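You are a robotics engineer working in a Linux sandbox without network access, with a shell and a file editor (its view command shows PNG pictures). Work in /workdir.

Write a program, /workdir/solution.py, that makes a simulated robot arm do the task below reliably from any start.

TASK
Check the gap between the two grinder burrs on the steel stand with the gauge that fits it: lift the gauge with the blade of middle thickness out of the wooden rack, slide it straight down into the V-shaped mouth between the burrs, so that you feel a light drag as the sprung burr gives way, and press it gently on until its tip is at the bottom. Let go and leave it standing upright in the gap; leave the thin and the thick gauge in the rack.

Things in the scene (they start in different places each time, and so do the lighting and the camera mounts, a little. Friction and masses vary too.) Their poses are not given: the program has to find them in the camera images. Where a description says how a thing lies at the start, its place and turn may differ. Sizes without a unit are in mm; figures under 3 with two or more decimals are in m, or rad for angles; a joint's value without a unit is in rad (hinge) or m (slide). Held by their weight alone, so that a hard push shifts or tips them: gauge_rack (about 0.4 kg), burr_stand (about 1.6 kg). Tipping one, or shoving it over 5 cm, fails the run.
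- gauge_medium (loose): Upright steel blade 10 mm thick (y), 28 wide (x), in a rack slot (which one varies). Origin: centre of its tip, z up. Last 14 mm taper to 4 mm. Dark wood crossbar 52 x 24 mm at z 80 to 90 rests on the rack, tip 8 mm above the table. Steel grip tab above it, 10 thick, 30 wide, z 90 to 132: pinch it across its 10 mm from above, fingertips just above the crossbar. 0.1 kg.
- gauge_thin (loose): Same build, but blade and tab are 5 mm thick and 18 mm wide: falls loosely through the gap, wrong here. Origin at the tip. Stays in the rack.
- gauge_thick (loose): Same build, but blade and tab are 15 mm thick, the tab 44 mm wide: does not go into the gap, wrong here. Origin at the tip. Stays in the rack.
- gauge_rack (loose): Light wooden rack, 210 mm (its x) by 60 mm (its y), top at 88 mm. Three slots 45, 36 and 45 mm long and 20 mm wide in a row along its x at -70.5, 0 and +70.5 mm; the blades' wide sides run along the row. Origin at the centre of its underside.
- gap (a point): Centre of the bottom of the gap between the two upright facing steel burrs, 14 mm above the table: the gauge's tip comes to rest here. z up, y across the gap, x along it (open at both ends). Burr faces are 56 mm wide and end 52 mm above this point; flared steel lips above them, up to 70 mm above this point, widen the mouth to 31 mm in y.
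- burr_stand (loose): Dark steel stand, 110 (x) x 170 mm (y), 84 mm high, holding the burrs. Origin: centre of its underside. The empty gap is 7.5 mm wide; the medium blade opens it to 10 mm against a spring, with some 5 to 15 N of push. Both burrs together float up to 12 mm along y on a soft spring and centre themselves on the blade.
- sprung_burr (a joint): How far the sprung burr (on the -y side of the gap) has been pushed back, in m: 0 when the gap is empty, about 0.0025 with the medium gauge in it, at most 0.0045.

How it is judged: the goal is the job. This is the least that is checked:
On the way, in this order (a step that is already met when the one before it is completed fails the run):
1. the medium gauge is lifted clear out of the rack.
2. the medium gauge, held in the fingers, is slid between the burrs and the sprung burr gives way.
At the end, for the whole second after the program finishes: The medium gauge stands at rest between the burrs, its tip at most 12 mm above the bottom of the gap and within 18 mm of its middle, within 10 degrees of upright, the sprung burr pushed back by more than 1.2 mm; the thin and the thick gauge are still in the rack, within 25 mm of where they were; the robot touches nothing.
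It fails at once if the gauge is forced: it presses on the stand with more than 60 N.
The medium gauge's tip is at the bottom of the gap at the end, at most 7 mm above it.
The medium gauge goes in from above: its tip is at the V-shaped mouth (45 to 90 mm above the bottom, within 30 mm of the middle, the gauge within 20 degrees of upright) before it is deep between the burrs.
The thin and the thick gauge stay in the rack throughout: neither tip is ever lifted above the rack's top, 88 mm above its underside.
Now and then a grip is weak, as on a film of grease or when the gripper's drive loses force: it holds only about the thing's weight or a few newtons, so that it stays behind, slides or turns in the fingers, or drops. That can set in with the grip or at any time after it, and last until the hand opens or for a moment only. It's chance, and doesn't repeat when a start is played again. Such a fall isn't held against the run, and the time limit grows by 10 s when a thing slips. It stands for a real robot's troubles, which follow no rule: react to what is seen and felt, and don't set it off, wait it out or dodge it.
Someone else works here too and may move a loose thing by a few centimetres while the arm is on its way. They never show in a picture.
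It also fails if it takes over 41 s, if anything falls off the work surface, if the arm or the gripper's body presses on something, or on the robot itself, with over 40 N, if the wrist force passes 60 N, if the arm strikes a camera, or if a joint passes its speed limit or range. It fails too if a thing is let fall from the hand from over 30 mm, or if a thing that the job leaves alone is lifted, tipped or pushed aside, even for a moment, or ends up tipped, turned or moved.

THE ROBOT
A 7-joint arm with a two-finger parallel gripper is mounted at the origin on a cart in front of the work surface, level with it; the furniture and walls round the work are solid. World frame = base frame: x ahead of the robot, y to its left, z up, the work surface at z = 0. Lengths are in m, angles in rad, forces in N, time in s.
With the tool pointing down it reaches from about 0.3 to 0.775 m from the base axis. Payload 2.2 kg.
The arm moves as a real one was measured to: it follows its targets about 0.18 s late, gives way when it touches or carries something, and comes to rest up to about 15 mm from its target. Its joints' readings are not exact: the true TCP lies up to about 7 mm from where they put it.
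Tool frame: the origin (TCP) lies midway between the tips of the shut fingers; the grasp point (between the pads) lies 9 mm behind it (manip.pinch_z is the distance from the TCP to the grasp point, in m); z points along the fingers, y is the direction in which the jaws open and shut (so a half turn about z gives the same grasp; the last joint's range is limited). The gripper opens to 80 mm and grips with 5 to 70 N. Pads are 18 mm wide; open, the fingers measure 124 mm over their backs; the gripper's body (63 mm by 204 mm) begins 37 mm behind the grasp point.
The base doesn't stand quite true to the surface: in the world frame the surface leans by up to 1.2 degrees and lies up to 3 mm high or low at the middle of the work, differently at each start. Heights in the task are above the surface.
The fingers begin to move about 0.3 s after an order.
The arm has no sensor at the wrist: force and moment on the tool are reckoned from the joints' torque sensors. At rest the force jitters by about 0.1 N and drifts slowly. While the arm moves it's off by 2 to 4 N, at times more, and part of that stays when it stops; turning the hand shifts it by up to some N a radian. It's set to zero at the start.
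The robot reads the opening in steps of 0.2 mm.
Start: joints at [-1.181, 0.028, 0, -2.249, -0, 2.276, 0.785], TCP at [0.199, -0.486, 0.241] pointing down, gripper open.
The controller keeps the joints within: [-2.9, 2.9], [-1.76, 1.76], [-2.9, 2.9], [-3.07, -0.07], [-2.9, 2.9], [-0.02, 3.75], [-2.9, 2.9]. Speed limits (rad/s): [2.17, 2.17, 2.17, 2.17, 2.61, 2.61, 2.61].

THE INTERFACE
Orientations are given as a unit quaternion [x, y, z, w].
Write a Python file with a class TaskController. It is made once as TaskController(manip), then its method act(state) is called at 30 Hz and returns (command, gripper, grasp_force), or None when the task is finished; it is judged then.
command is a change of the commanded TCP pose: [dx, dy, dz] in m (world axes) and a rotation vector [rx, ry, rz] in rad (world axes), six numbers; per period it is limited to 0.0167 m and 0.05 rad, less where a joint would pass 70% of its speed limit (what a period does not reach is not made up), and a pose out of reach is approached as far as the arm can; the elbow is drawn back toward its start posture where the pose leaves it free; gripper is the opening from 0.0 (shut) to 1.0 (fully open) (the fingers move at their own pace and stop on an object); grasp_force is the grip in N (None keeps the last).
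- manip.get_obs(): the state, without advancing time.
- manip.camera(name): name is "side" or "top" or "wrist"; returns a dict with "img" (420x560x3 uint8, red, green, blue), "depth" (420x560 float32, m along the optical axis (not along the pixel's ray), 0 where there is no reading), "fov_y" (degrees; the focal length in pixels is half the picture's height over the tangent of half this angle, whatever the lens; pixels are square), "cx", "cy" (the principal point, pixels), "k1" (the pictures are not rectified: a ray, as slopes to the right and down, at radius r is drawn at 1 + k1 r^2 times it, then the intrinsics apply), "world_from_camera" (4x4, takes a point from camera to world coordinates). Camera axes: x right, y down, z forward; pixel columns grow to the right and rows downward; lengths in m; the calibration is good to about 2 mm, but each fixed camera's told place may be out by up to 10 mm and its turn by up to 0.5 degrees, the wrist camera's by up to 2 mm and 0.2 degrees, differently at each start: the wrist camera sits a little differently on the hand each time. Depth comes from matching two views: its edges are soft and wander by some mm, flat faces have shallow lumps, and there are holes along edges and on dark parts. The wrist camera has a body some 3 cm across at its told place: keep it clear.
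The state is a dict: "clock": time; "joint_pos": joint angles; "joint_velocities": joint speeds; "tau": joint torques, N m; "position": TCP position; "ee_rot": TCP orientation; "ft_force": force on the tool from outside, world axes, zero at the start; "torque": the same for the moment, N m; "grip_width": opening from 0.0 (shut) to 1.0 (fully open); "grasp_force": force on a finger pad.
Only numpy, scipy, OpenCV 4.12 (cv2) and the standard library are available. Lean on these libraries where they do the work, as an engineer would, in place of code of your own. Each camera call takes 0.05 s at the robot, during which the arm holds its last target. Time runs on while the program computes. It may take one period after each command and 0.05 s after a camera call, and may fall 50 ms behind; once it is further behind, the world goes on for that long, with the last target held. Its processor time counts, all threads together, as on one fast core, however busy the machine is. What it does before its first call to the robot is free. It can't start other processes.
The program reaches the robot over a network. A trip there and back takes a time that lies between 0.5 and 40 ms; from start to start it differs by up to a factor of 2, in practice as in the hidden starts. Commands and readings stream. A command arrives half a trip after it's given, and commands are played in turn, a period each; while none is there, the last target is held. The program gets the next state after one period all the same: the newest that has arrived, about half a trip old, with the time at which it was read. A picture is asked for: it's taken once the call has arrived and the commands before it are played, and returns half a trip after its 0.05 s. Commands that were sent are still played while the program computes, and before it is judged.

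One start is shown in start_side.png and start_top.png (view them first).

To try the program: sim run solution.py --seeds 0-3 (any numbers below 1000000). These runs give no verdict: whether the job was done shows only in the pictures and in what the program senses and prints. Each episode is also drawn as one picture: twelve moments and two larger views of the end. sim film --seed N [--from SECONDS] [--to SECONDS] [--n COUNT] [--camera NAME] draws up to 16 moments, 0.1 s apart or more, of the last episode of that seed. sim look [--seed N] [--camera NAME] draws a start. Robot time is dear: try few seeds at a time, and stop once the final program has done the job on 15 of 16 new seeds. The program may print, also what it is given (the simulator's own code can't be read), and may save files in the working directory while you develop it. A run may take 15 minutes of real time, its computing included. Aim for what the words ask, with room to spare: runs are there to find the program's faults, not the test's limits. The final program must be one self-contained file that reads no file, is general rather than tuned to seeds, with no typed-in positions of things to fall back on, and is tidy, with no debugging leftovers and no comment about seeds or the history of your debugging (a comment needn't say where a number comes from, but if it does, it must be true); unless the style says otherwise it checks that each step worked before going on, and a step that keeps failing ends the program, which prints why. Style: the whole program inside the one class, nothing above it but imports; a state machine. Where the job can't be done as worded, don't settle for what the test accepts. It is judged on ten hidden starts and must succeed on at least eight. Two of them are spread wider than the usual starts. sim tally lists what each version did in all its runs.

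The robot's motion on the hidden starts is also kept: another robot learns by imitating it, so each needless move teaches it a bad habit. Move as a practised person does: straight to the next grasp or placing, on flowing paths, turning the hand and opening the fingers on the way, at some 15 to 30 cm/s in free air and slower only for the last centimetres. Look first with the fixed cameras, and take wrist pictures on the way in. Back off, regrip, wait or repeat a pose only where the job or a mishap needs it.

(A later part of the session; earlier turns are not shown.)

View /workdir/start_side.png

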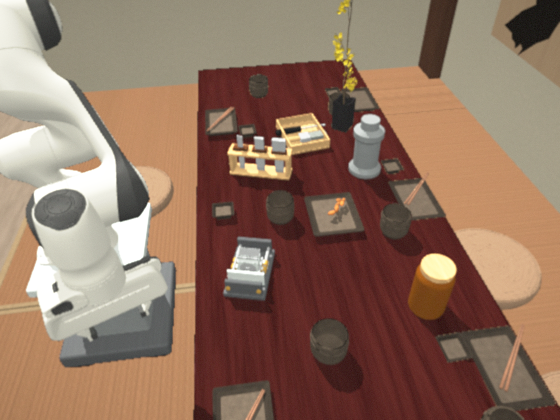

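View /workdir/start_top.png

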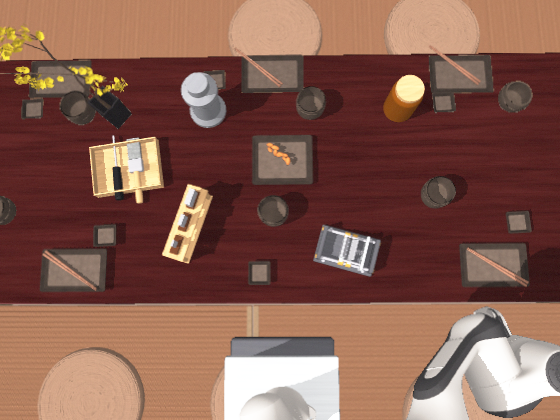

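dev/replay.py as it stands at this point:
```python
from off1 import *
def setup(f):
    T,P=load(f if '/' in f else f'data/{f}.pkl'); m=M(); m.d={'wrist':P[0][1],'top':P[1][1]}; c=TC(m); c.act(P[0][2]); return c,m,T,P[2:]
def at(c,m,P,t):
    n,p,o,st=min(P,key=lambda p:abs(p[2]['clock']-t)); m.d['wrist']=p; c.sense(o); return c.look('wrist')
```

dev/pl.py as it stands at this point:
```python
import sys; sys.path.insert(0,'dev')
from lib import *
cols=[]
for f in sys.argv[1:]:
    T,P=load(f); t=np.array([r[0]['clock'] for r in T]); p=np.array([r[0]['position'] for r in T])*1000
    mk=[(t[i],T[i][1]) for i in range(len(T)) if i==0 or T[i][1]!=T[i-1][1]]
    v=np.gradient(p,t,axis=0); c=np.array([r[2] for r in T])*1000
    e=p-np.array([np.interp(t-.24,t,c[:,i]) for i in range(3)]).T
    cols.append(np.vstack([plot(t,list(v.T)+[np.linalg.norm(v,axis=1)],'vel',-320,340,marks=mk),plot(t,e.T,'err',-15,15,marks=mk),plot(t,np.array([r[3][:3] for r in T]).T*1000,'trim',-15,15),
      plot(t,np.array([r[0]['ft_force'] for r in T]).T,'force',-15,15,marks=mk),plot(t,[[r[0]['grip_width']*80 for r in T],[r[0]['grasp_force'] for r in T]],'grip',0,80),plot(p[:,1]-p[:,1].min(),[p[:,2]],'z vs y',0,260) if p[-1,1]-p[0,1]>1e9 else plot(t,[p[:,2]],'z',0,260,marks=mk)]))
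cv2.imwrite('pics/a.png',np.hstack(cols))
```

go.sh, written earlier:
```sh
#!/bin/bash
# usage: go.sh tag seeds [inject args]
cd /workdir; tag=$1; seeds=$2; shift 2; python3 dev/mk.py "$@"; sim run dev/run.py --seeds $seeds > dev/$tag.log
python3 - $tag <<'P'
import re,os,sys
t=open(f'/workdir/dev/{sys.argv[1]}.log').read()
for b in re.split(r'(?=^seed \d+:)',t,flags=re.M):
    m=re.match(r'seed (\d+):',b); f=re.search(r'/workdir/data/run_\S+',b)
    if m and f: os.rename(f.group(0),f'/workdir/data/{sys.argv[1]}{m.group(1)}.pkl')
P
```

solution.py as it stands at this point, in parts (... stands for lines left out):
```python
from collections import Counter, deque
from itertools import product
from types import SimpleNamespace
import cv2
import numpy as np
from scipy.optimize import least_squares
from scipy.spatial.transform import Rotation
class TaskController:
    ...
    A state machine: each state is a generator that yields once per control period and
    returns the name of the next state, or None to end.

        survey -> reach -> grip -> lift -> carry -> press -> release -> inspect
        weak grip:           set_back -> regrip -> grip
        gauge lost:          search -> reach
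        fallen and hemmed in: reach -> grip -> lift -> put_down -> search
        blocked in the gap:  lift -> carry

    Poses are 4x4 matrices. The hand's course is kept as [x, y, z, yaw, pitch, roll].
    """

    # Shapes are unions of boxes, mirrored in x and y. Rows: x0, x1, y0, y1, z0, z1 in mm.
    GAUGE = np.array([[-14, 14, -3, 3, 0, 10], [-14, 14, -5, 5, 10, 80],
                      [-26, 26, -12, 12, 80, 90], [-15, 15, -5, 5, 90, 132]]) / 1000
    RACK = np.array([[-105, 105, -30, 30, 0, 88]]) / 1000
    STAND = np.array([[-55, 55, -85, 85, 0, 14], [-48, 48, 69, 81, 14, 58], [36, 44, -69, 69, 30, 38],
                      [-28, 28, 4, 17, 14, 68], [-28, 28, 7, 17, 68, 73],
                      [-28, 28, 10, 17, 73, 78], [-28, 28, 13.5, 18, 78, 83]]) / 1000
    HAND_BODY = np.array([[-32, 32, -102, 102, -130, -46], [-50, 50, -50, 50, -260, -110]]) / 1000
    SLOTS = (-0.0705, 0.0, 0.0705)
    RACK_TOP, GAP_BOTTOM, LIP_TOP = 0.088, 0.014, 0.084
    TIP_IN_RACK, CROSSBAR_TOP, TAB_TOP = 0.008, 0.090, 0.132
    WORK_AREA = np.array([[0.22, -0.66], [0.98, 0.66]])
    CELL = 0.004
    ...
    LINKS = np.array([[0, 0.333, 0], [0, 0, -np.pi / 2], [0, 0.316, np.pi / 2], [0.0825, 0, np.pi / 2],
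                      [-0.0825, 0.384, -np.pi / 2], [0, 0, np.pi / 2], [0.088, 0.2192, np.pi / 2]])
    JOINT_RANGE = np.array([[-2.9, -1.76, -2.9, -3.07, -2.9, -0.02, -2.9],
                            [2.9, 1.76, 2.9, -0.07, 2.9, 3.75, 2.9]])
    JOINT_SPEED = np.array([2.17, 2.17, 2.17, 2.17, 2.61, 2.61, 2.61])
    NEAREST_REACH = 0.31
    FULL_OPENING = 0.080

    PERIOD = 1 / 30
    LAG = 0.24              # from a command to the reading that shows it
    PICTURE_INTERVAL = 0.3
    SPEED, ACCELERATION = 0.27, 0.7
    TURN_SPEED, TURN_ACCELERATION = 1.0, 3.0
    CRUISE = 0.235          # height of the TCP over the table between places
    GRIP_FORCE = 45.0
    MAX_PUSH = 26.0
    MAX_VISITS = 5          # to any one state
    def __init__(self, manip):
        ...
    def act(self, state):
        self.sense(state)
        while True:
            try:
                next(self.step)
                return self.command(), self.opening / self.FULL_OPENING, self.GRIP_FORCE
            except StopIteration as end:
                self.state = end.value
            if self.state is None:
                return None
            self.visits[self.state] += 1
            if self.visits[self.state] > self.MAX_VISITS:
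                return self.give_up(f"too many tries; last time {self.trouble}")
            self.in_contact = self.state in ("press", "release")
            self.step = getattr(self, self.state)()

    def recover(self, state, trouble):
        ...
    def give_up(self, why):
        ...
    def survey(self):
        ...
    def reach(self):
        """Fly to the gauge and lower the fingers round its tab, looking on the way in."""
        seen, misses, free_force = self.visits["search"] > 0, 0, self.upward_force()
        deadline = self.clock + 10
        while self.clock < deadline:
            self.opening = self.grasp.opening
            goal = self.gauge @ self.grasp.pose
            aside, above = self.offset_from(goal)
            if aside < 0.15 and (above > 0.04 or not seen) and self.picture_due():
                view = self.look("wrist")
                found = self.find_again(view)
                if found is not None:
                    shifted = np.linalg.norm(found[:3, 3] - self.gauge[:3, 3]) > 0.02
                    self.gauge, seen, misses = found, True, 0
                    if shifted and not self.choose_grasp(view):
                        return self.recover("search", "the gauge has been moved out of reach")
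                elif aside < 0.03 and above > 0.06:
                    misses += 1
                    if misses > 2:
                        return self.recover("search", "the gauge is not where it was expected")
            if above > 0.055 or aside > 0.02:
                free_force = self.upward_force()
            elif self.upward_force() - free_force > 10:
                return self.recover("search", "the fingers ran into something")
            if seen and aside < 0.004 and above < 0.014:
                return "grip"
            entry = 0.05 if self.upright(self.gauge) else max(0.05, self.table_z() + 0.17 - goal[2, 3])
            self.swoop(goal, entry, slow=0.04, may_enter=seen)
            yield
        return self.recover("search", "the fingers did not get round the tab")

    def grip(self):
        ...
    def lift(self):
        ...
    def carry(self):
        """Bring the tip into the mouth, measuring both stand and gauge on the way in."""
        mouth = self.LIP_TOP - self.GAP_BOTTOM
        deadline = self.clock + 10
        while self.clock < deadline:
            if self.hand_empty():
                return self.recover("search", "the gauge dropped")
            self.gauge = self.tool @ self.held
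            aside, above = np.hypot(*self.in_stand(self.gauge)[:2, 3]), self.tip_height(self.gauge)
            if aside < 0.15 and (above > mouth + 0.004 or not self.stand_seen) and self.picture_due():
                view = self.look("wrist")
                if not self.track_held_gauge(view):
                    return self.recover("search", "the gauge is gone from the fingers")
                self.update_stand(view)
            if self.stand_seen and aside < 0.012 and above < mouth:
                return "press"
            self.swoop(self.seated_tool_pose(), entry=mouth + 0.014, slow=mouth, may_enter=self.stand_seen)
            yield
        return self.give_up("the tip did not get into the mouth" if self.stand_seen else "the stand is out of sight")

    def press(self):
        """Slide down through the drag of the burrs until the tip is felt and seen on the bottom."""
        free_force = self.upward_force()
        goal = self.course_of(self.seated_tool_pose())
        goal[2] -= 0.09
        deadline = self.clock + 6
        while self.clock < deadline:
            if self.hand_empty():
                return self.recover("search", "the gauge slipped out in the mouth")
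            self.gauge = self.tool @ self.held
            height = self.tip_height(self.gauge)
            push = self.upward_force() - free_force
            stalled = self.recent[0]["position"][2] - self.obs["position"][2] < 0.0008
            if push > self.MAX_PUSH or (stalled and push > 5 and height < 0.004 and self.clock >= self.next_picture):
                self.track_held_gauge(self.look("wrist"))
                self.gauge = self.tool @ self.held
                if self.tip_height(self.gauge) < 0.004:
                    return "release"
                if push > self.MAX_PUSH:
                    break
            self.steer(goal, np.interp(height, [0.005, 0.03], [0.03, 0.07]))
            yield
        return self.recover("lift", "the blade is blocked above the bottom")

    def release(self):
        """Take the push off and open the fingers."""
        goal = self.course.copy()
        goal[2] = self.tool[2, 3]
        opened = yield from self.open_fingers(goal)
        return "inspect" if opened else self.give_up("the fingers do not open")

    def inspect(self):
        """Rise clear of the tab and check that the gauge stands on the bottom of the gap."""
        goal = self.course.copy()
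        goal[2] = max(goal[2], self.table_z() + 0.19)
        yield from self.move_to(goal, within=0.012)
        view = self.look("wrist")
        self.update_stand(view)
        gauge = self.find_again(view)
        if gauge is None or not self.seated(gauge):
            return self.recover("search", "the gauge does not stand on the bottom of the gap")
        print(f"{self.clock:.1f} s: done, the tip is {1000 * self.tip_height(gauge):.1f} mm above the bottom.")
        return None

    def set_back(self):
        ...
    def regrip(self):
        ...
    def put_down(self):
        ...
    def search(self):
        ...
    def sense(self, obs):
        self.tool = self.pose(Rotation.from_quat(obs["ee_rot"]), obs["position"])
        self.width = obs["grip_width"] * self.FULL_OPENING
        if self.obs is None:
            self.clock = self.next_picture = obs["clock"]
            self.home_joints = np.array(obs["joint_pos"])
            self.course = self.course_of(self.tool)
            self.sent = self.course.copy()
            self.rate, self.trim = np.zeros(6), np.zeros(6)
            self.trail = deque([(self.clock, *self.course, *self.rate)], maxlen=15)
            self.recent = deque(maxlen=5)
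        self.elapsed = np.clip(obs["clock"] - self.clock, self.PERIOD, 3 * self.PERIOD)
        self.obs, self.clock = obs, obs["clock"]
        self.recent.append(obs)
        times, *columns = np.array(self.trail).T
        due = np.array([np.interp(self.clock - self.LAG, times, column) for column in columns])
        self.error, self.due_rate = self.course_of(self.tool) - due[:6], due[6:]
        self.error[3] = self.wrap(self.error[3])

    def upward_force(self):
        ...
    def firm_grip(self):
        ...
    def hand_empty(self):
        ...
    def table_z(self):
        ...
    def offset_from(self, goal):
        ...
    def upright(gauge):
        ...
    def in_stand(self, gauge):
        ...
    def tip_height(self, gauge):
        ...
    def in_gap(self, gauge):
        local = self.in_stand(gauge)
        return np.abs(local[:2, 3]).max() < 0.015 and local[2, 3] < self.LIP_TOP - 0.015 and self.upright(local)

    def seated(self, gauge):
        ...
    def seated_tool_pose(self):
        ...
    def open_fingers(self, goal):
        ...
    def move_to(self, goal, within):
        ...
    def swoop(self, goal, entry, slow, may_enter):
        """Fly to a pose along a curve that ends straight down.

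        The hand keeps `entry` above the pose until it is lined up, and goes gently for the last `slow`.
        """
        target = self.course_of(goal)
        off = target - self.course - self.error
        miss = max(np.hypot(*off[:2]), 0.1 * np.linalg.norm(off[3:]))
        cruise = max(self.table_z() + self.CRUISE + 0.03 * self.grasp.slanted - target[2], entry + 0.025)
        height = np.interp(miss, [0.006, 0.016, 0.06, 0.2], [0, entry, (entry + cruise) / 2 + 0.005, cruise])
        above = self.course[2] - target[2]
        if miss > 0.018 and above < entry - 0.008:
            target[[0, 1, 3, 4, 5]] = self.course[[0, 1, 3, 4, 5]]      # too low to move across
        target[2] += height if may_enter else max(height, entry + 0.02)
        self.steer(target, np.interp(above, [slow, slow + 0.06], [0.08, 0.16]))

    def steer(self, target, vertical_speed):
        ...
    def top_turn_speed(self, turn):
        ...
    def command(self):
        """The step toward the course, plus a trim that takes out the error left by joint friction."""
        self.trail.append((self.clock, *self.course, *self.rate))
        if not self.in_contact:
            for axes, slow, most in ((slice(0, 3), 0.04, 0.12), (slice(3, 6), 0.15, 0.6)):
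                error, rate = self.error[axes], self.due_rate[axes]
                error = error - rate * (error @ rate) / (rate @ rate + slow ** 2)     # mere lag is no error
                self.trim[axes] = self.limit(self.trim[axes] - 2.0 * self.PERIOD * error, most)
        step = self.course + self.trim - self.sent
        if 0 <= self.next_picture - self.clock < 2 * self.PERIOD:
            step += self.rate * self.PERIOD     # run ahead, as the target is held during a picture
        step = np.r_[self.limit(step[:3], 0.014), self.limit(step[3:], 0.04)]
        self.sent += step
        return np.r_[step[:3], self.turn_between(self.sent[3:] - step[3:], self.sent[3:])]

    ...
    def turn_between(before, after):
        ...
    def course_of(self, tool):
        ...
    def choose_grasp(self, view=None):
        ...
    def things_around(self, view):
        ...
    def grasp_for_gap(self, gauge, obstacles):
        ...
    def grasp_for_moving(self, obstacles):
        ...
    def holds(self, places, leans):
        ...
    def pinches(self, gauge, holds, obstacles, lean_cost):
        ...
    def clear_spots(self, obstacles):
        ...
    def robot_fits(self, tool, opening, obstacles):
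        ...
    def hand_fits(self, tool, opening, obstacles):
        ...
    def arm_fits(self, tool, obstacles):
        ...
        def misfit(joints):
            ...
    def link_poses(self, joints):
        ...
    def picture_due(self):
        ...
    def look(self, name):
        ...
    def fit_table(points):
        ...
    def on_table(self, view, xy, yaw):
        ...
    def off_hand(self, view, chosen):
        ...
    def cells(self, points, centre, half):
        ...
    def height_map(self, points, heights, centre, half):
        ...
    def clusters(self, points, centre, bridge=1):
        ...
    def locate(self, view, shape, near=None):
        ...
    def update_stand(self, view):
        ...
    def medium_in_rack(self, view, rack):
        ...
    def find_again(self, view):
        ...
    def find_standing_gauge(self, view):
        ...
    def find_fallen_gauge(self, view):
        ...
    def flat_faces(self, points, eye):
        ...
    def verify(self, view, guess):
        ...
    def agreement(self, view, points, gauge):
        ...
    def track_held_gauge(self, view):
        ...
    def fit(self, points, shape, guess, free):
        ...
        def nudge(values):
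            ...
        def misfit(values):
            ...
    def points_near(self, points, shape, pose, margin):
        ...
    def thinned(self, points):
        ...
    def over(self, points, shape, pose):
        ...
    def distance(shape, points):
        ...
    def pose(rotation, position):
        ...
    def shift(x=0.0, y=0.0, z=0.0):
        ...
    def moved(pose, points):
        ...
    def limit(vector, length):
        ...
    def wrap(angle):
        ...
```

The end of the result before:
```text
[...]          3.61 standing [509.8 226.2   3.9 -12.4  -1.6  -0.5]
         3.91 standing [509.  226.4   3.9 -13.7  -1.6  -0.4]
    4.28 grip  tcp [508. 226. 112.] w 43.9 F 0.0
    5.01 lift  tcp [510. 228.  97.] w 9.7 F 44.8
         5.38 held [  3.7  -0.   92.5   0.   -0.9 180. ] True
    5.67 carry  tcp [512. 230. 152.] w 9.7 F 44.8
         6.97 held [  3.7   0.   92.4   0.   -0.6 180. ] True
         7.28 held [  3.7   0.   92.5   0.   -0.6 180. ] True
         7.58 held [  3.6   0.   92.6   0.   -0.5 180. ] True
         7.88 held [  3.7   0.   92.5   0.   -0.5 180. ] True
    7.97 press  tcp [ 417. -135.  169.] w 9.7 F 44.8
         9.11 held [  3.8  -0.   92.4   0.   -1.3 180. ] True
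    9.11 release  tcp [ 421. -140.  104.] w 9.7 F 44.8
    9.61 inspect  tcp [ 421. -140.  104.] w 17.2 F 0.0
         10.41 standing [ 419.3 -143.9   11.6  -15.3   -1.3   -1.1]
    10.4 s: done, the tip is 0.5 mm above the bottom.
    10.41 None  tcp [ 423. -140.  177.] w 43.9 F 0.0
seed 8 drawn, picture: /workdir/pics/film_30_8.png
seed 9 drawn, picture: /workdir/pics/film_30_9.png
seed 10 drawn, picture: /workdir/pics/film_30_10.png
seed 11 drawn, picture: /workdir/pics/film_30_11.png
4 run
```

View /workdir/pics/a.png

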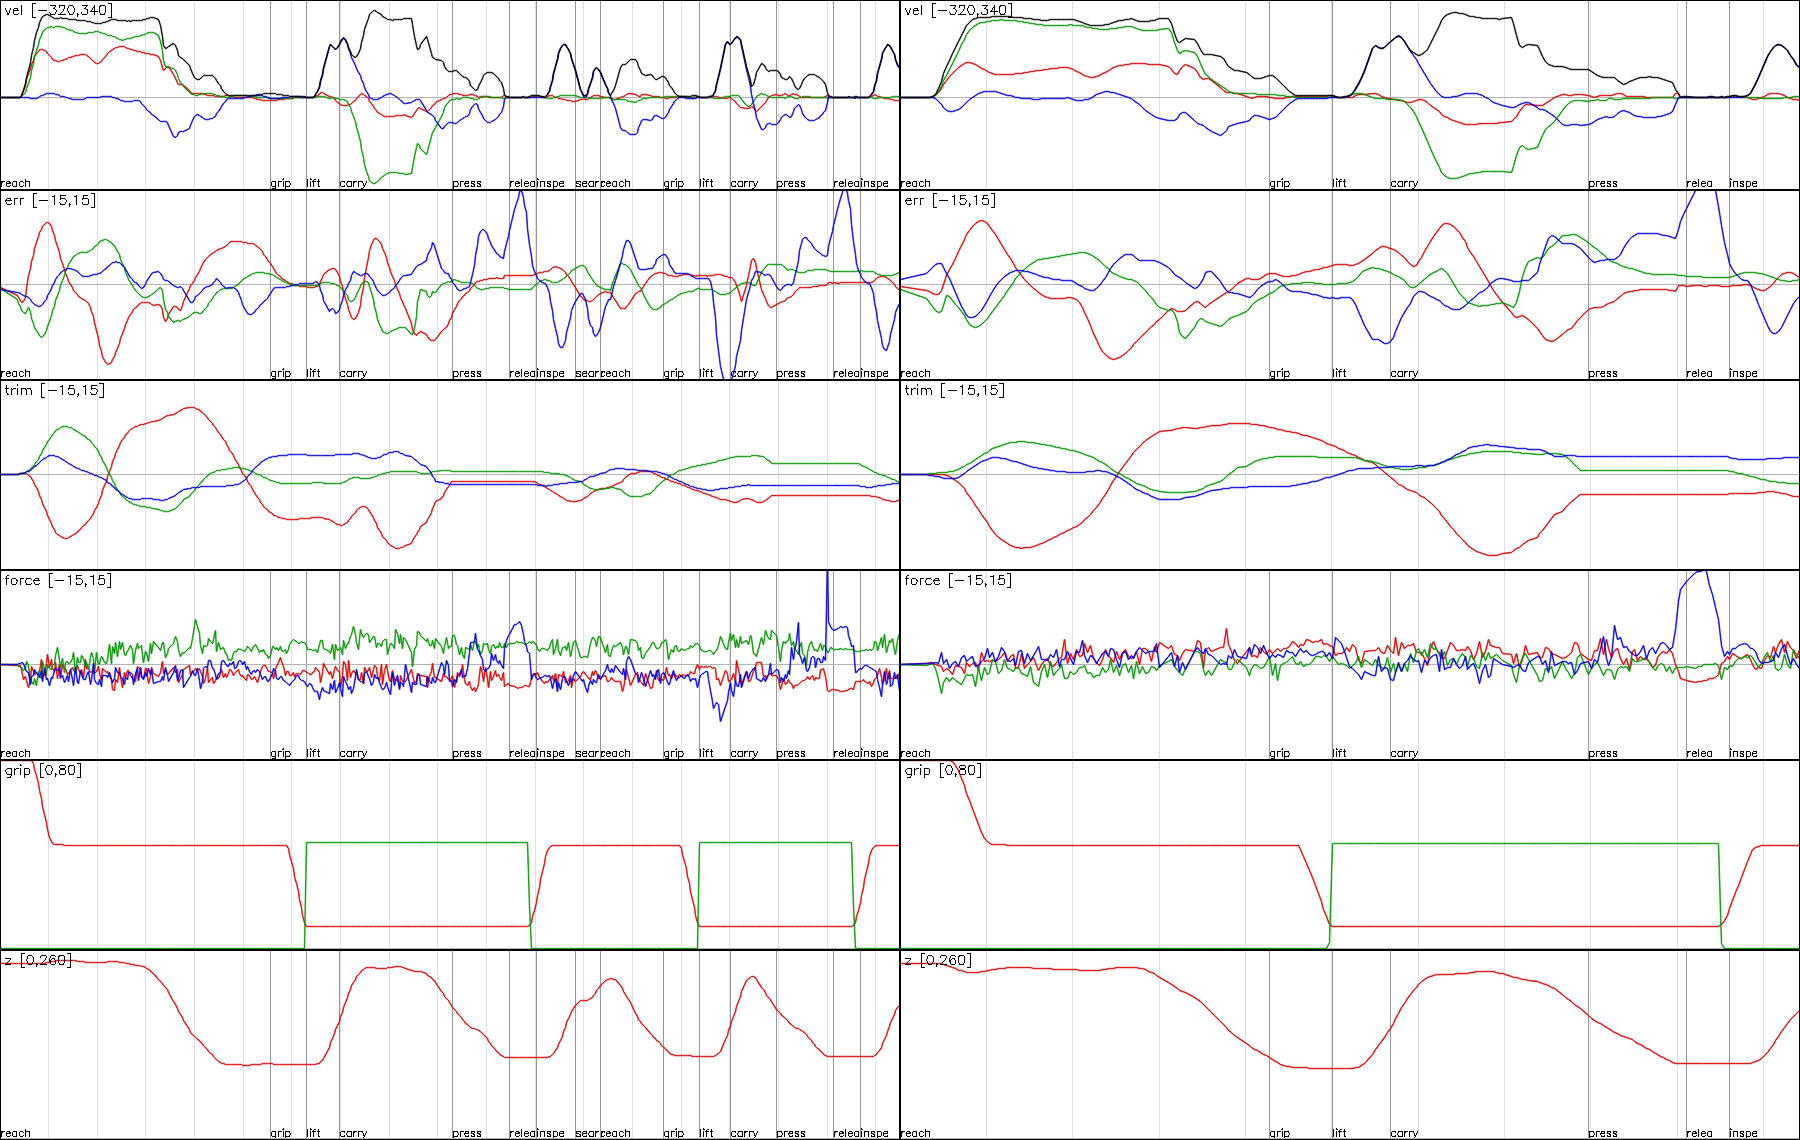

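```bash
cd /workdir/dev; cat > t7.py <<'E'
from replay import *
import glob
from scipy.optimize import least_squares
np.set_printoptions(precision=2,suppress=True,linewidth=220)
c=TC(M())
for f in ['data/c%d.pkl'%i for i in (8,9,10,11)]+glob.glob('data/old/run*')+['data/b5.pkl','data/b7.pkl']:
    T,P=load(f); T=[r for r in T if r[0]['clock']<6.9]
    t=np.array([r[0]['clock'] for r in T]); q=np.array([r[0]['joint_pos'] for r in T]); qd=np.array([r[0]['joint_velocities'] for r in T]); p=np.array([r[0]['position'] for r in T]); sent=np.array([r[4][:3] for r in T])
    J=[]
    for x in q:
        L=np.array(c.link_poses(x)); J.append(np.cross(L[:,:3,2],L[-1,:3,3]-L[:,:3,3]).T)
    J=np.array(J); s=np.zeros_like(q)
    for i in range(1,len(q)): s[i]=np.clip(s[i-1]+(q[i]-q[i-1])/.004,-1,1)
    v=np.gradient(p,t,axis=0); e=p-np.array([np.interp(t-.22,t,sent[:,i]) for i in range(3)]).T
    A=np.concatenate([-(J*s[:,None,:])[:,:,[0,1,2,3,4,5]],-v[:,:,None]],2).reshape(-1,7)
    w=np.linalg.lstsq(A,e.ravel(),rcond=None)[0]
    print(f[-8:],w*1000,e.std(0)*1000,(e.ravel()-A@w).reshape(-1,3).std(0)*1000)
E
python3 t7.py
```

```text
a/c8.pkl [-6.95  8.07 -7.19  8.28 -9.54 12.74 29.86] [7.38 3.01 4.66] [3.89 3.19 2.98]
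a/c9.pkl [-9.21 16.67 -8.8  18.56  7.04 -6.57 44.16] [8.53 4.18 4.13] [3.83 2.04 2.6 ]
/c10.pkl [-14.06   0.49 -14.01   1.05  -2.38   0.14  51.89] [8.62 3.5  3.75] [5.74 2.7  3.02]
/c11.pkl [-13.24   6.21 -13.61   6.58  -3.19   5.39  55.92] [8.7  3.94 5.22] [4.42 2.44 3.27]
1411.pkl [-6.68 15.56 -5.31  5.89  2.06 38.29 25.4 ] [8.12 3.66 4.97] [2.44 2.77 2.38]
1415.pkl [-7.27 12.44 -5.85  4.5   1.02 35.08 39.32] [8.58 5.06 5.28] [3.1  2.37 2.59]
1414.pkl [-8.6   7.14 -8.61 10.03 -0.29  4.57 40.65] [8.47 3.48 4.32] [4.79 2.78 3.2 ]
1416.pkl [-10.3    9.5  -10.4    9.65  -8.97   9.94  51.69] [7.99 4.31 5.54] [4.43 2.64 2.95]
a/b5.pkl [-12.03   5.62 -12.45   5.43  -7.73  12.23  64.18] [7.68 5.52 5.45] [4.27 2.44 3.32]
a/b7.pkl [-10.64   9.1  -12.21   7.78  -5.21  12.65  49.87] [8.27 4.52 5.15] [4.03 2.97 3.17]
```

```bash
cd /workdir; python3 - <<'E'
exec(open('dev/ed.py').read())
rep('''                self.trim[axes] = self.limit(self.trim[axes] - 2.0 * self.PERIOD * error, most)
''','''                gain = 1.0 + 1.5 * slow / max(np.linalg.norm(rate) / 2.5, slow)
                self.error_sum[axes] = self.limit(self.error_sum[axes] + gain * self.PERIOD * error, most)
                self.trim[axes] = -self.error_sum[axes] - 0.5 * error
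''')
rep("self.rate, self.trim = np.zeros(6), np.zeros(6)","self.rate, self.trim, self.error_sum = np.zeros((3, 6))")
rep("if seen and aside < 0.004 and above < 0.014:","if seen and aside < 0.007 and above < 0.014:")
rep("PICTURE_INTERVAL = 0.3","PICTURE_INTERVAL = 0.25")
rep("if aside < 0.15 and (above > mouth + 0.004 or not self.stand_seen) and self.picture_due():","if aside < 0.12 and self.picture_due():")
rep("            if aside < 0.15 and (above > 0.04 or not seen)","            if aside < 0.12 and (above > 0.035 or not seen)")
between('    def press(self):','    def release(self):','''    def press(self):
        """Slide down through the drag of the burrs until the tip is felt and seen on the bottom."""
        free_force = self.upward_force()
        goal = self.course_of(self.seated_tool_pose())
        deadline = self.clock + 6
        while self.clock < deadline:
            if self.hand_empty():
                return self.recover("search", "the gauge slipped out in the mouth")
            self.gauge = self.tool @ self.held
            height = self.tip_height(self.gauge)
            push = self.upward_force() - free_force
            stalled = self.recent[0]["position"][2] - self.obs["position"][2] < 0.0008
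            stopped = push > self.MAX_PUSH or (stalled and push > 5 and height < 0.004)
            if (stopped or height > 0.045) and self.clock >= self.next_picture:
                view = self.look("wrist")
                self.track_held_gauge(view)
                self.update_stand(view)
                self.gauge = self.tool @ self.held
                along, across = np.abs(self.in_stand(self.gauge)[:2, 3])
                if along > 0.02 or across > 0.013:
                    return self.recover("back_out", "the tip is not in the mouth")
                if stopped and self.seated(self.gauge):
                    return "release"
                goal[:2] = self.seated_tool_pose()[:2, 3]
            if push > self.MAX_PUSH and self.tip_height(self.gauge) > 0.004:
                break
            goal[2] = self.course[2] - (0.02 if push < self.MAX_PUSH else 0)
            self.steer(goal, np.interp(height, [0.005, 0.03], [0.03, 0.065]))
            yield
        return self.recover("back_out", "the blade is blocked above the bottom")

    def back_out(self):
        """Draw the tip straight back above the mouth."""
        goal = self.course.copy()
        goal[2] = self.tool[2, 3] + self.LIP_TOP + 0.02 - self.in_stand(self.tool @ self.held)[2, 3]
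        yield from self.move_to(goal, within=0.012)
        return "carry"

''')
rep("blocked in the gap:  lift -> carry","missed or blocked:   back_out -> carry")
rep('("press", "release")','("press", "release", "back_out")')
rep("np.abs(local[:2, 3]).max() < 0.015 and","np.abs(local[:2, 3]).max() < 0.014 and")
rep("np.interp(above, [slow, slow + 0.06], [0.08, 0.16])","np.interp(above, [slow, slow + 0.06], [0.07, 0.16])")
save()
E
dev/go.sh d 8-11; cat dev/d.log | grep -v -e ' held ' -e standing; python3 dev/pl.py data/d9.pkl data/d10.pkl
```

View /workdir/pics/a.png

```text
seed 8: ran (13.39 s, 0.16 s of it while the program computed)
  peaks (forces smoothed over 0.04 s; joint_speed as a share of its limit): {'wrist_N': 12.28, 'joint_speed': 0.52}; upsets: ['burr_stand was moved 16 mm at 9.3 s']
  printed:
    /workdir/data/run_1799218724625_2025.pkl
         0.00 locate [497.   94.    5.  -29.4   0.4  -0.3]
         0.00 locate [ 473.7 -179.4    5.5   10.7    0.4    0. ]
         0.00 grasp True (array([ -0.,   0.,  95.,   0.,   0., 180.]), 0.044000000000000004, None) 0.02s
    0.00 reach  tcp [ 200. -486.  242.] w 80.0 F 0.0
    3.88 grip  tcp [505.  93. 118.] w 43.9 F 0.0
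    4.58 lift  tcp [507.  93. 105.] w 9.7 F 41.0
    4.8 s, lift: the grip went weak.
    4.81 set_back  tcp [507.  94. 106.] w 9.9 F 10.4
    5.14 regrip  tcp [511.  94. 130.] w 9.9 F 7.6
    6.31 grip  tcp [504.  94. 113.] w 43.9 F 0.0
    7.01 lift  tcp [505.  94. 107.] w 9.7 F 40.9
    7.67 carry  tcp [508.  94. 157.] w 9.7 F 45.0
         8.68 locate [ 478.  -183.3    5.5   10.1   -0.1   -1.2]
         8.93 locate [ 476.6 -184.4    4.5    9.8    0.    -1.2]
         9.20 locate [ 476.1 -184.1    4.     9.9    0.1   -1.2]
    9.43 press  tcp [ 474. -177.  182.] w 9.7 F 45.0
         9.46 locate [ 488.6 -169.8    3.5    9.7    0.1   -1.2]
         9.72 locate [ 488.1 -169.4    3.3    9.9    0.1   -1.2]
         10.76 locate [ 485.  -168.2    3.1   10.1    0.    -1.1]
    10.76 release  tcp [ 486. -168.  113.] w 9.7 F 45.0
    11.26 inspect  tcp [ 486. -167.  113.] w 18.2 F 0.0
         12.03 locate [ 485.5 -170.5    3.5   10.1    0.1   -1.2]
    12.0 s: done, the tip is -0.4 mm above the bottom.
    12.03 None  tcp [ 488. -166.  181.] w 43.9 F 0.0
seed 9: ran (13.28 s, 0.16 s of it while the program computed)
  peaks (forces smoothed over 0.04 s; joint_speed as a share of its limit): {'wrist_N': 8.35, 'joint_speed': 0.34}; upsets: ['burr_stand was moved 22 mm at 8.1 s']
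  printed:
    /workdir/data/run_1799218724549_2027.pkl
         0.00 locate [657.1 170.7  -0.   -6.3   0.6  -0.5]
         0.00 locate [ 583.3 -234.2    3.9    8.7    0.7   -0.3]
         0.00 grasp True (array([  0.,   0.,  95.,   0.,   0., 180.]), 0.044000000000000004, None) 0.02s
    0.00 reach  tcp [ 200. -486.  242.] w 80.0 F 0.0
    4.44 grip  tcp [654. 159. 116.] w 43.9 F 0.0
    5.17 lift  tcp [654. 160. 100.] w 9.7 F 45.0
    5.93 carry  tcp [651. 159. 175.] w 9.7 F 45.0
         7.40 locate [ 577.6 -250.5    6.1    9.4    0.3   -1.5]
         7.65 locate [ 581.3 -249.8    5.3    9.6    0.4   -1.6]
         7.92 locate [ 576.5 -250.8    4.7    9.5    0.4   -1.6]
         8.18 locate [ 557.2 -261.1    4.8    9.5    0.4   -1.6]
         8.45 locate [ 557.4 -260.5    4.7    9.8    0.4   -1.6]
         8.72 locate [ 557.  -260.7    4.7    9.4    0.5   -1.6]
         9.00 locate [ 556.7 -261.1    4.5    9.4    0.5   -1.6]
         9.28 locate [ 556.8 -260.7    4.5    9.7    0.5   -1.5]
    9.28 press  tcp [ 567. -256.  181.] w 9.7 F 45.0
         9.55 locate [ 556.8 -260.     4.5    9.5    0.5   -1.5]
         10.59 locate [ 560.7 -257.8    4.1    9.6    0.4   -1.5]
    10.59 release  tcp [ 560. -256.  110.] w 9.7 F 45.0
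    11.13 inspect  tcp [ 560. -256.  111.] w 19.6 F 0.0
         11.90 locate [ 556.7 -260.7    4.5    9.5    0.5   -1.5]
    11.9 s: done, the tip is -0.3 mm above the bottom.
    11.90 None  tcp [ 563. -256.  183.] w 43.9 F 0.0
seed 10: ran (15.57 s, 0.17 s of it while the program computed)
  peaks (forces smoothed over 0.04 s; joint_speed as a share of its limit): {'wrist_N': 12.43, 'joint_speed': 0.33}
  printed:
    /workdir/data/run_1799218724429_2029.pkl
         0.00 locate [485.3 303.4   4.7  24.5   0.4   1.1]
         0.00 locate [ 512.7 -291.2   -4.2  -12.8    0.9    0.6]
         0.00 grasp True (array([  0.,  -0.,  95.,   0.,   0., 180.]), 0.044000000000000004, None) 0.02s
    0.00 reach  tcp [ 200. -486.  242.] w 80.0 F 0.0
    4.72 grip  tcp [551. 322. 120.] w 43.9 F 0.0
    5.42 lift  tcp [551. 324. 107.] w 9.7 F 40.9
    5.7 s, lift: the grip went weak.
    5.65 set_back  tcp [551. 325. 108.] w 9.9 F 10.7
    5.97 regrip  tcp [553. 326. 137.] w 9.9 F 5.0
    7.11 grip  tcp [545. 321. 115.] w 43.9 F 0.0
    7.81 lift  tcp [546. 322. 109.] w 9.7 F 41.9
    8.47 carry  tcp [552. 325. 162.] w 9.7 F 45.0
         10.77 locate [ 515.4 -303.8    2.6  -12.1    0.2   -0.7]
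         11.03 locate [ 514.1 -303.9    1.8  -12.1    0.3   -0.7]
         11.29 locate [ 513.4 -303.9    1.2  -11.9    0.4   -0.8]
         11.56 locate [ 512.9 -303.3    1.1  -12.1    0.3   -0.8]
    11.65 press  tcp [ 511. -298.  178.] w 9.7 F 45.0
         11.82 locate [ 513.2 -302.9    1.   -11.9    0.3   -0.7]
         12.95 locate [ 516.  -301.9    0.7  -11.7    0.3   -0.7]
    12.95 release  tcp [ 516. -301.  110.] w 9.7 F 45.0
    13.44 inspect  tcp [ 517. -300.  110.] w 18.2 F 0.0
         14.21 locate [ 513.4 -303.1    0.8  -12.     0.3   -0.7]
    14.2 s: done, the tip is 0.2 mm above the bottom.
    14.21 None  tcp [ 512. -300.  181.] w 43.9 F 0.0
seed 11: ran (12.0 s, 0.14 s of it while the program computed)
  peaks (forces smoothed over 0.04 s; joint_speed as a share of its limit): {'wrist_N': 13.39, 'joint_speed': 0.32}
  printed:
    /workdir/data/run_1799218724643_2031.pkl
         0.00 locate [494.2 228.7  -4.8 -12.3  -0.2  -0.3]
         0.00 locate [ 405.9 -135.9   -2.6  -18.4   -0.2   -0.3]
         0.00 grasp True (array([  0.,   0.,  95.,   0.,   0., 180.]), 0.044000000000000004, None) 0.02s
    0.00 reach  tcp [ 200. -486.  242.] w 80.0 F 0.0
    4.36 grip  tcp [507. 228. 111.] w 43.9 F 0.0
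    5.09 lift  tcp [508. 228.  98.] w 9.7 F 44.9
    5.76 carry  tcp [512. 230. 152.] w 9.7 F 44.9
         7.16 locate [ 421.2 -143.2   -1.5  -16.1   -1.5   -1. ]
         7.42 locate [ 420.1 -143.3   -2.2  -15.7   -1.4   -1. ]
         7.69 locate [ 419.6 -143.3   -2.6  -16.2   -1.3   -1.1]
         7.96 locate [ 419.9 -142.7   -2.7  -16.2   -1.3   -1. ]
    8.06 press  tcp [ 417. -136.  174.] w 9.7 F 44.9
         8.22 locate [ 419.4 -142.    -2.8  -16.1   -1.3   -1. ]
         9.32 locate [ 422.7 -141.4   -2.8  -15.7   -1.3   -0.9]
    9.32 release  tcp [ 421. -143.  106.] w 9.7 F 44.9
    9.82 inspect  tcp [ 421. -143.  106.] w 17.5 F 0.0
         10.62 locate [ 419.5 -142.8   -2.9  -16.    -1.3   -1.1]
    10.6 s: done, the tip is 0.4 mm above the bottom.
    10.62 None  tcp [ 418. -139.  178.] w 43.9 F 0.0
seed 8 drawn, picture: /workdir/pics/film_34_8.png
seed 9 drawn, picture: /workdir/pics/film_34_9.png
seed 10 drawn, picture: /workdir/pics/film_34_10.png
seed 11 drawn, picture: /workdir/pics/film_34_11.png
4 run
```

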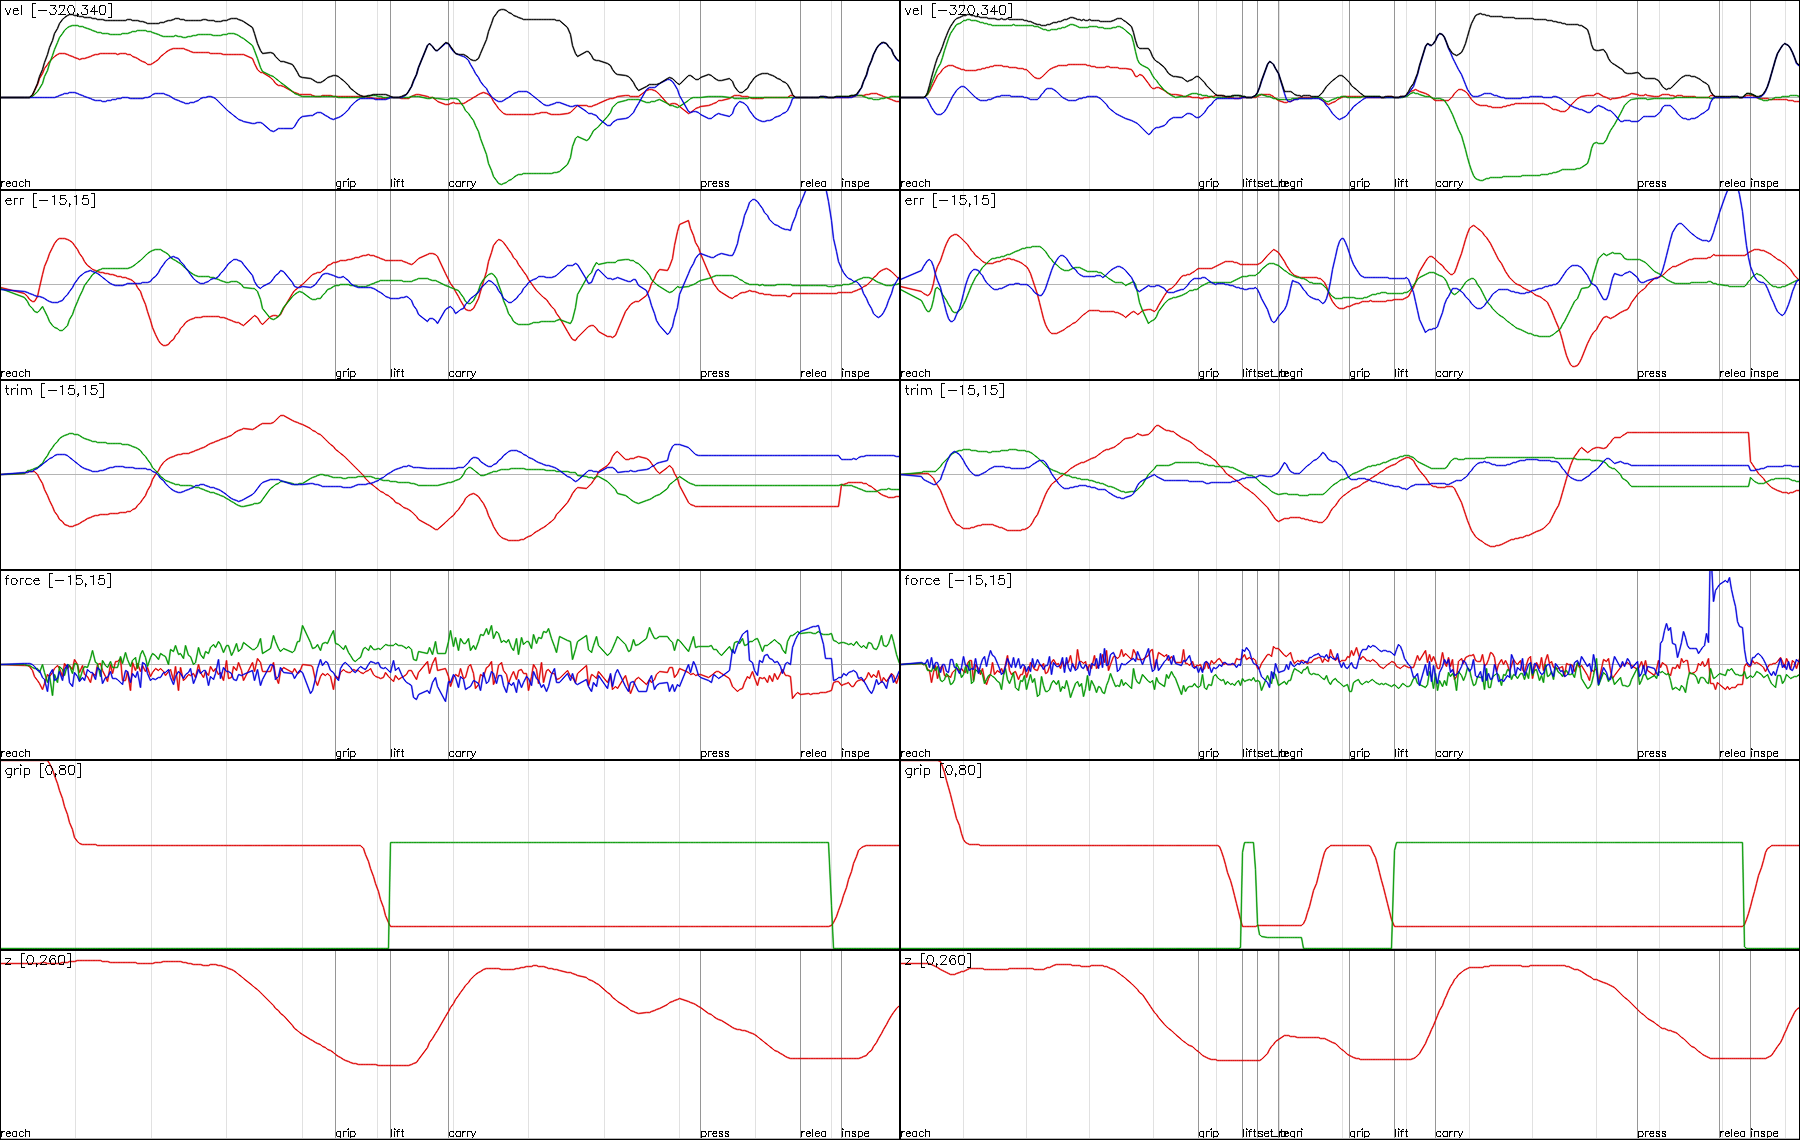

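```bash
cd /workdir; grep -v -e ' locate ' dev/d.log | awk '/^seed (8|10):/{p=1} /^seed (9|11):/{p=0} p' | head -70; sim film --seed 10 --from 5.2 --to 8.6 --n 12 --camera wrist
```

```text
seed 8: ran (13.39 s, 0.16 s of it while the program computed)
  peaks (forces smoothed over 0.04 s; joint_speed as a share of its limit): {'wrist_N': 12.28, 'joint_speed': 0.52}; upsets: ['burr_stand was moved 16 mm at 9.3 s']
  printed:
    /workdir/data/run_1799218724625_2025.pkl
         0.00 grasp True (array([ -0.,   0.,  95.,   0.,   0., 180.]), 0.044000000000000004, None) 0.02s
    0.00 reach  tcp [ 200. -486.  242.] w 80.0 F 0.0
         2.65 standing [506.   88.6   9.9 -29.2  -0.7  -0.7]
         2.91 standing [506.7  89.8  10.3 -29.1  -0.8  -0.6]
         3.17 standing [506.6  91.2  10.4 -29.6  -0.8  -0.4]
         3.44 standing [506.6  92.7  10.2 -29.7  -0.8  -0.4]
    3.88 grip  tcp [505.  93. 118.] w 43.9 F 0.0
    4.58 lift  tcp [507.  93. 105.] w 9.7 F 41.0
    4.8 s, lift: the grip went weak.
    4.81 set_back  tcp [507.  94. 106.] w 9.9 F 10.4
         4.88 held [  1.7   0.   96.9   0.   -0.3 180. ] True
         5.14 held [  3.5   0.  120.2   0.   -0.7 180. ] True
    5.14 regrip  tcp [511.  94. 130.] w 9.9 F 7.6
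    6.31 grip  tcp [504.  94. 113.] w 43.9 F 0.0
    7.01 lift  tcp [505.  94. 107.] w 9.7 F 40.9
         7.44 held [ -1.    0.   96.4   0.   -0.3 180. ] True
    7.67 carry  tcp [508.  94. 157.] w 9.7 F 45.0
         8.68 held [ -1.    0.   96.5   0.   -0.1 180. ] True
         8.93 held [ -1.    0.   96.5   0.   -0.1 180. ] True
         9.20 held [ -1.1   0.   96.4   0.   -0.1 180. ] True
    9.43 press  tcp [ 474. -177.  182.] w 9.7 F 45.0
         9.46 held [ -1.    0.   96.5   0.   -0.1 180. ] True
         9.72 held [ -1.    0.   96.5   0.   -0.2 180. ] True
         10.76 held [ -0.9   0.   96.4   0.   -0.7 180. ] True
    10.76 release  tcp [ 486. -168.  113.] w 9.7 F 45.0
    11.26 inspect  tcp [ 486. -167.  113.] w 18.2 F 0.0
         12.03 standing [ 487.1 -170.9   17.     9.4    0.1   -1.2]
    12.0 s: done, the tip is -0.4 mm above the bottom.
    12.03 None  tcp [ 488. -166.  181.] w 43.9 F 0.0
seed 10: ran (15.57 s, 0.17 s of it while the program computed)
  peaks (forces smoothed over 0.04 s; joint_speed as a share of its limit): {'wrist_N': 12.43, 'joint_speed': 0.33}
  printed:
    /workdir/data/run_1799218724429_2029.pkl
         0.00 grasp True (array([  0.,  -0.,  95.,   0.,   0., 180.]), 0.044000000000000004, None) 0.02s
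    0.00 reach  tcp [ 200. -486.  242.] w 80.0 F 0.0
         3.57 standing [549.6 322.   13.2  25.3  -0.4  -0.1]
         3.83 standing [550.2 322.6  13.   26.4  -0.4  -0. ]
         4.09 standing [550.  321.9  13.1  24.8  -0.5   0. ]
         4.35 standing [548.7 323.7  13.   25.8  -0.5   0.1]
    4.72 grip  tcp [551. 322. 120.] w 43.9 F 0.0
    5.42 lift  tcp [551. 324. 107.] w 9.7 F 40.9
    5.7 s, lift: the grip went weak.
    5.65 set_back  tcp [551. 325. 108.] w 9.9 F 10.7
         5.72 held [  4.3  -0.   97.    0.   -0.7 180. ] True
         5.97 held [  5.1  -0.  125.    0.   -0.9 180. ] True
    5.97 regrip  tcp [553. 326. 137.] w 9.9 F 5.0
    7.11 grip  tcp [545. 321. 115.] w 43.9 F 0.0
    7.81 lift  tcp [546. 322. 109.] w 9.7 F 41.9
         8.21 held [ -2.3  -0.   95.5   0.   -0.8 180. ] True
    8.47 carry  tcp [552. 325. 162.] w 9.7 F 45.0
         10.77 held [ -2.4  -0.   95.6   0.   -0.3 180. ] True
         11.03 held [ -2.4  -0.   95.6   0.   -0.4 180. ] True
         11.29 held [ -2.4  -0.   95.6   0.   -0.3 180. ] True
         11.56 held [ -2.4  -0.   95.5   0.   -0.4 180. ] True
    11.65 press  tcp [ 511. -298.  178.] w 9.7 F 45.0
         11.82 held [ -2.4  -0.   95.6   0.   -0.3 180. ] True
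         12.95 held [ -2.4  -0.   95.5   0.   -0.9 180. ] True
    12.95 release  tcp [ 516. -301.  110.] w 9.7 F 45.0
    13.44 inspect  tcp [ 517. -300.  110.] w 18.2 F 0.0
         14.21 standing [ 517.7 -304.2   15.   -10.     0.4   -0.7]
    14.2 s: done, the tip is 0.2 mm above the bottom.
    14.21 None  tcp [ 512. -300.  181.] w 43.9 F 0.0
picture: /workdir/pics/part_0_10.png
```

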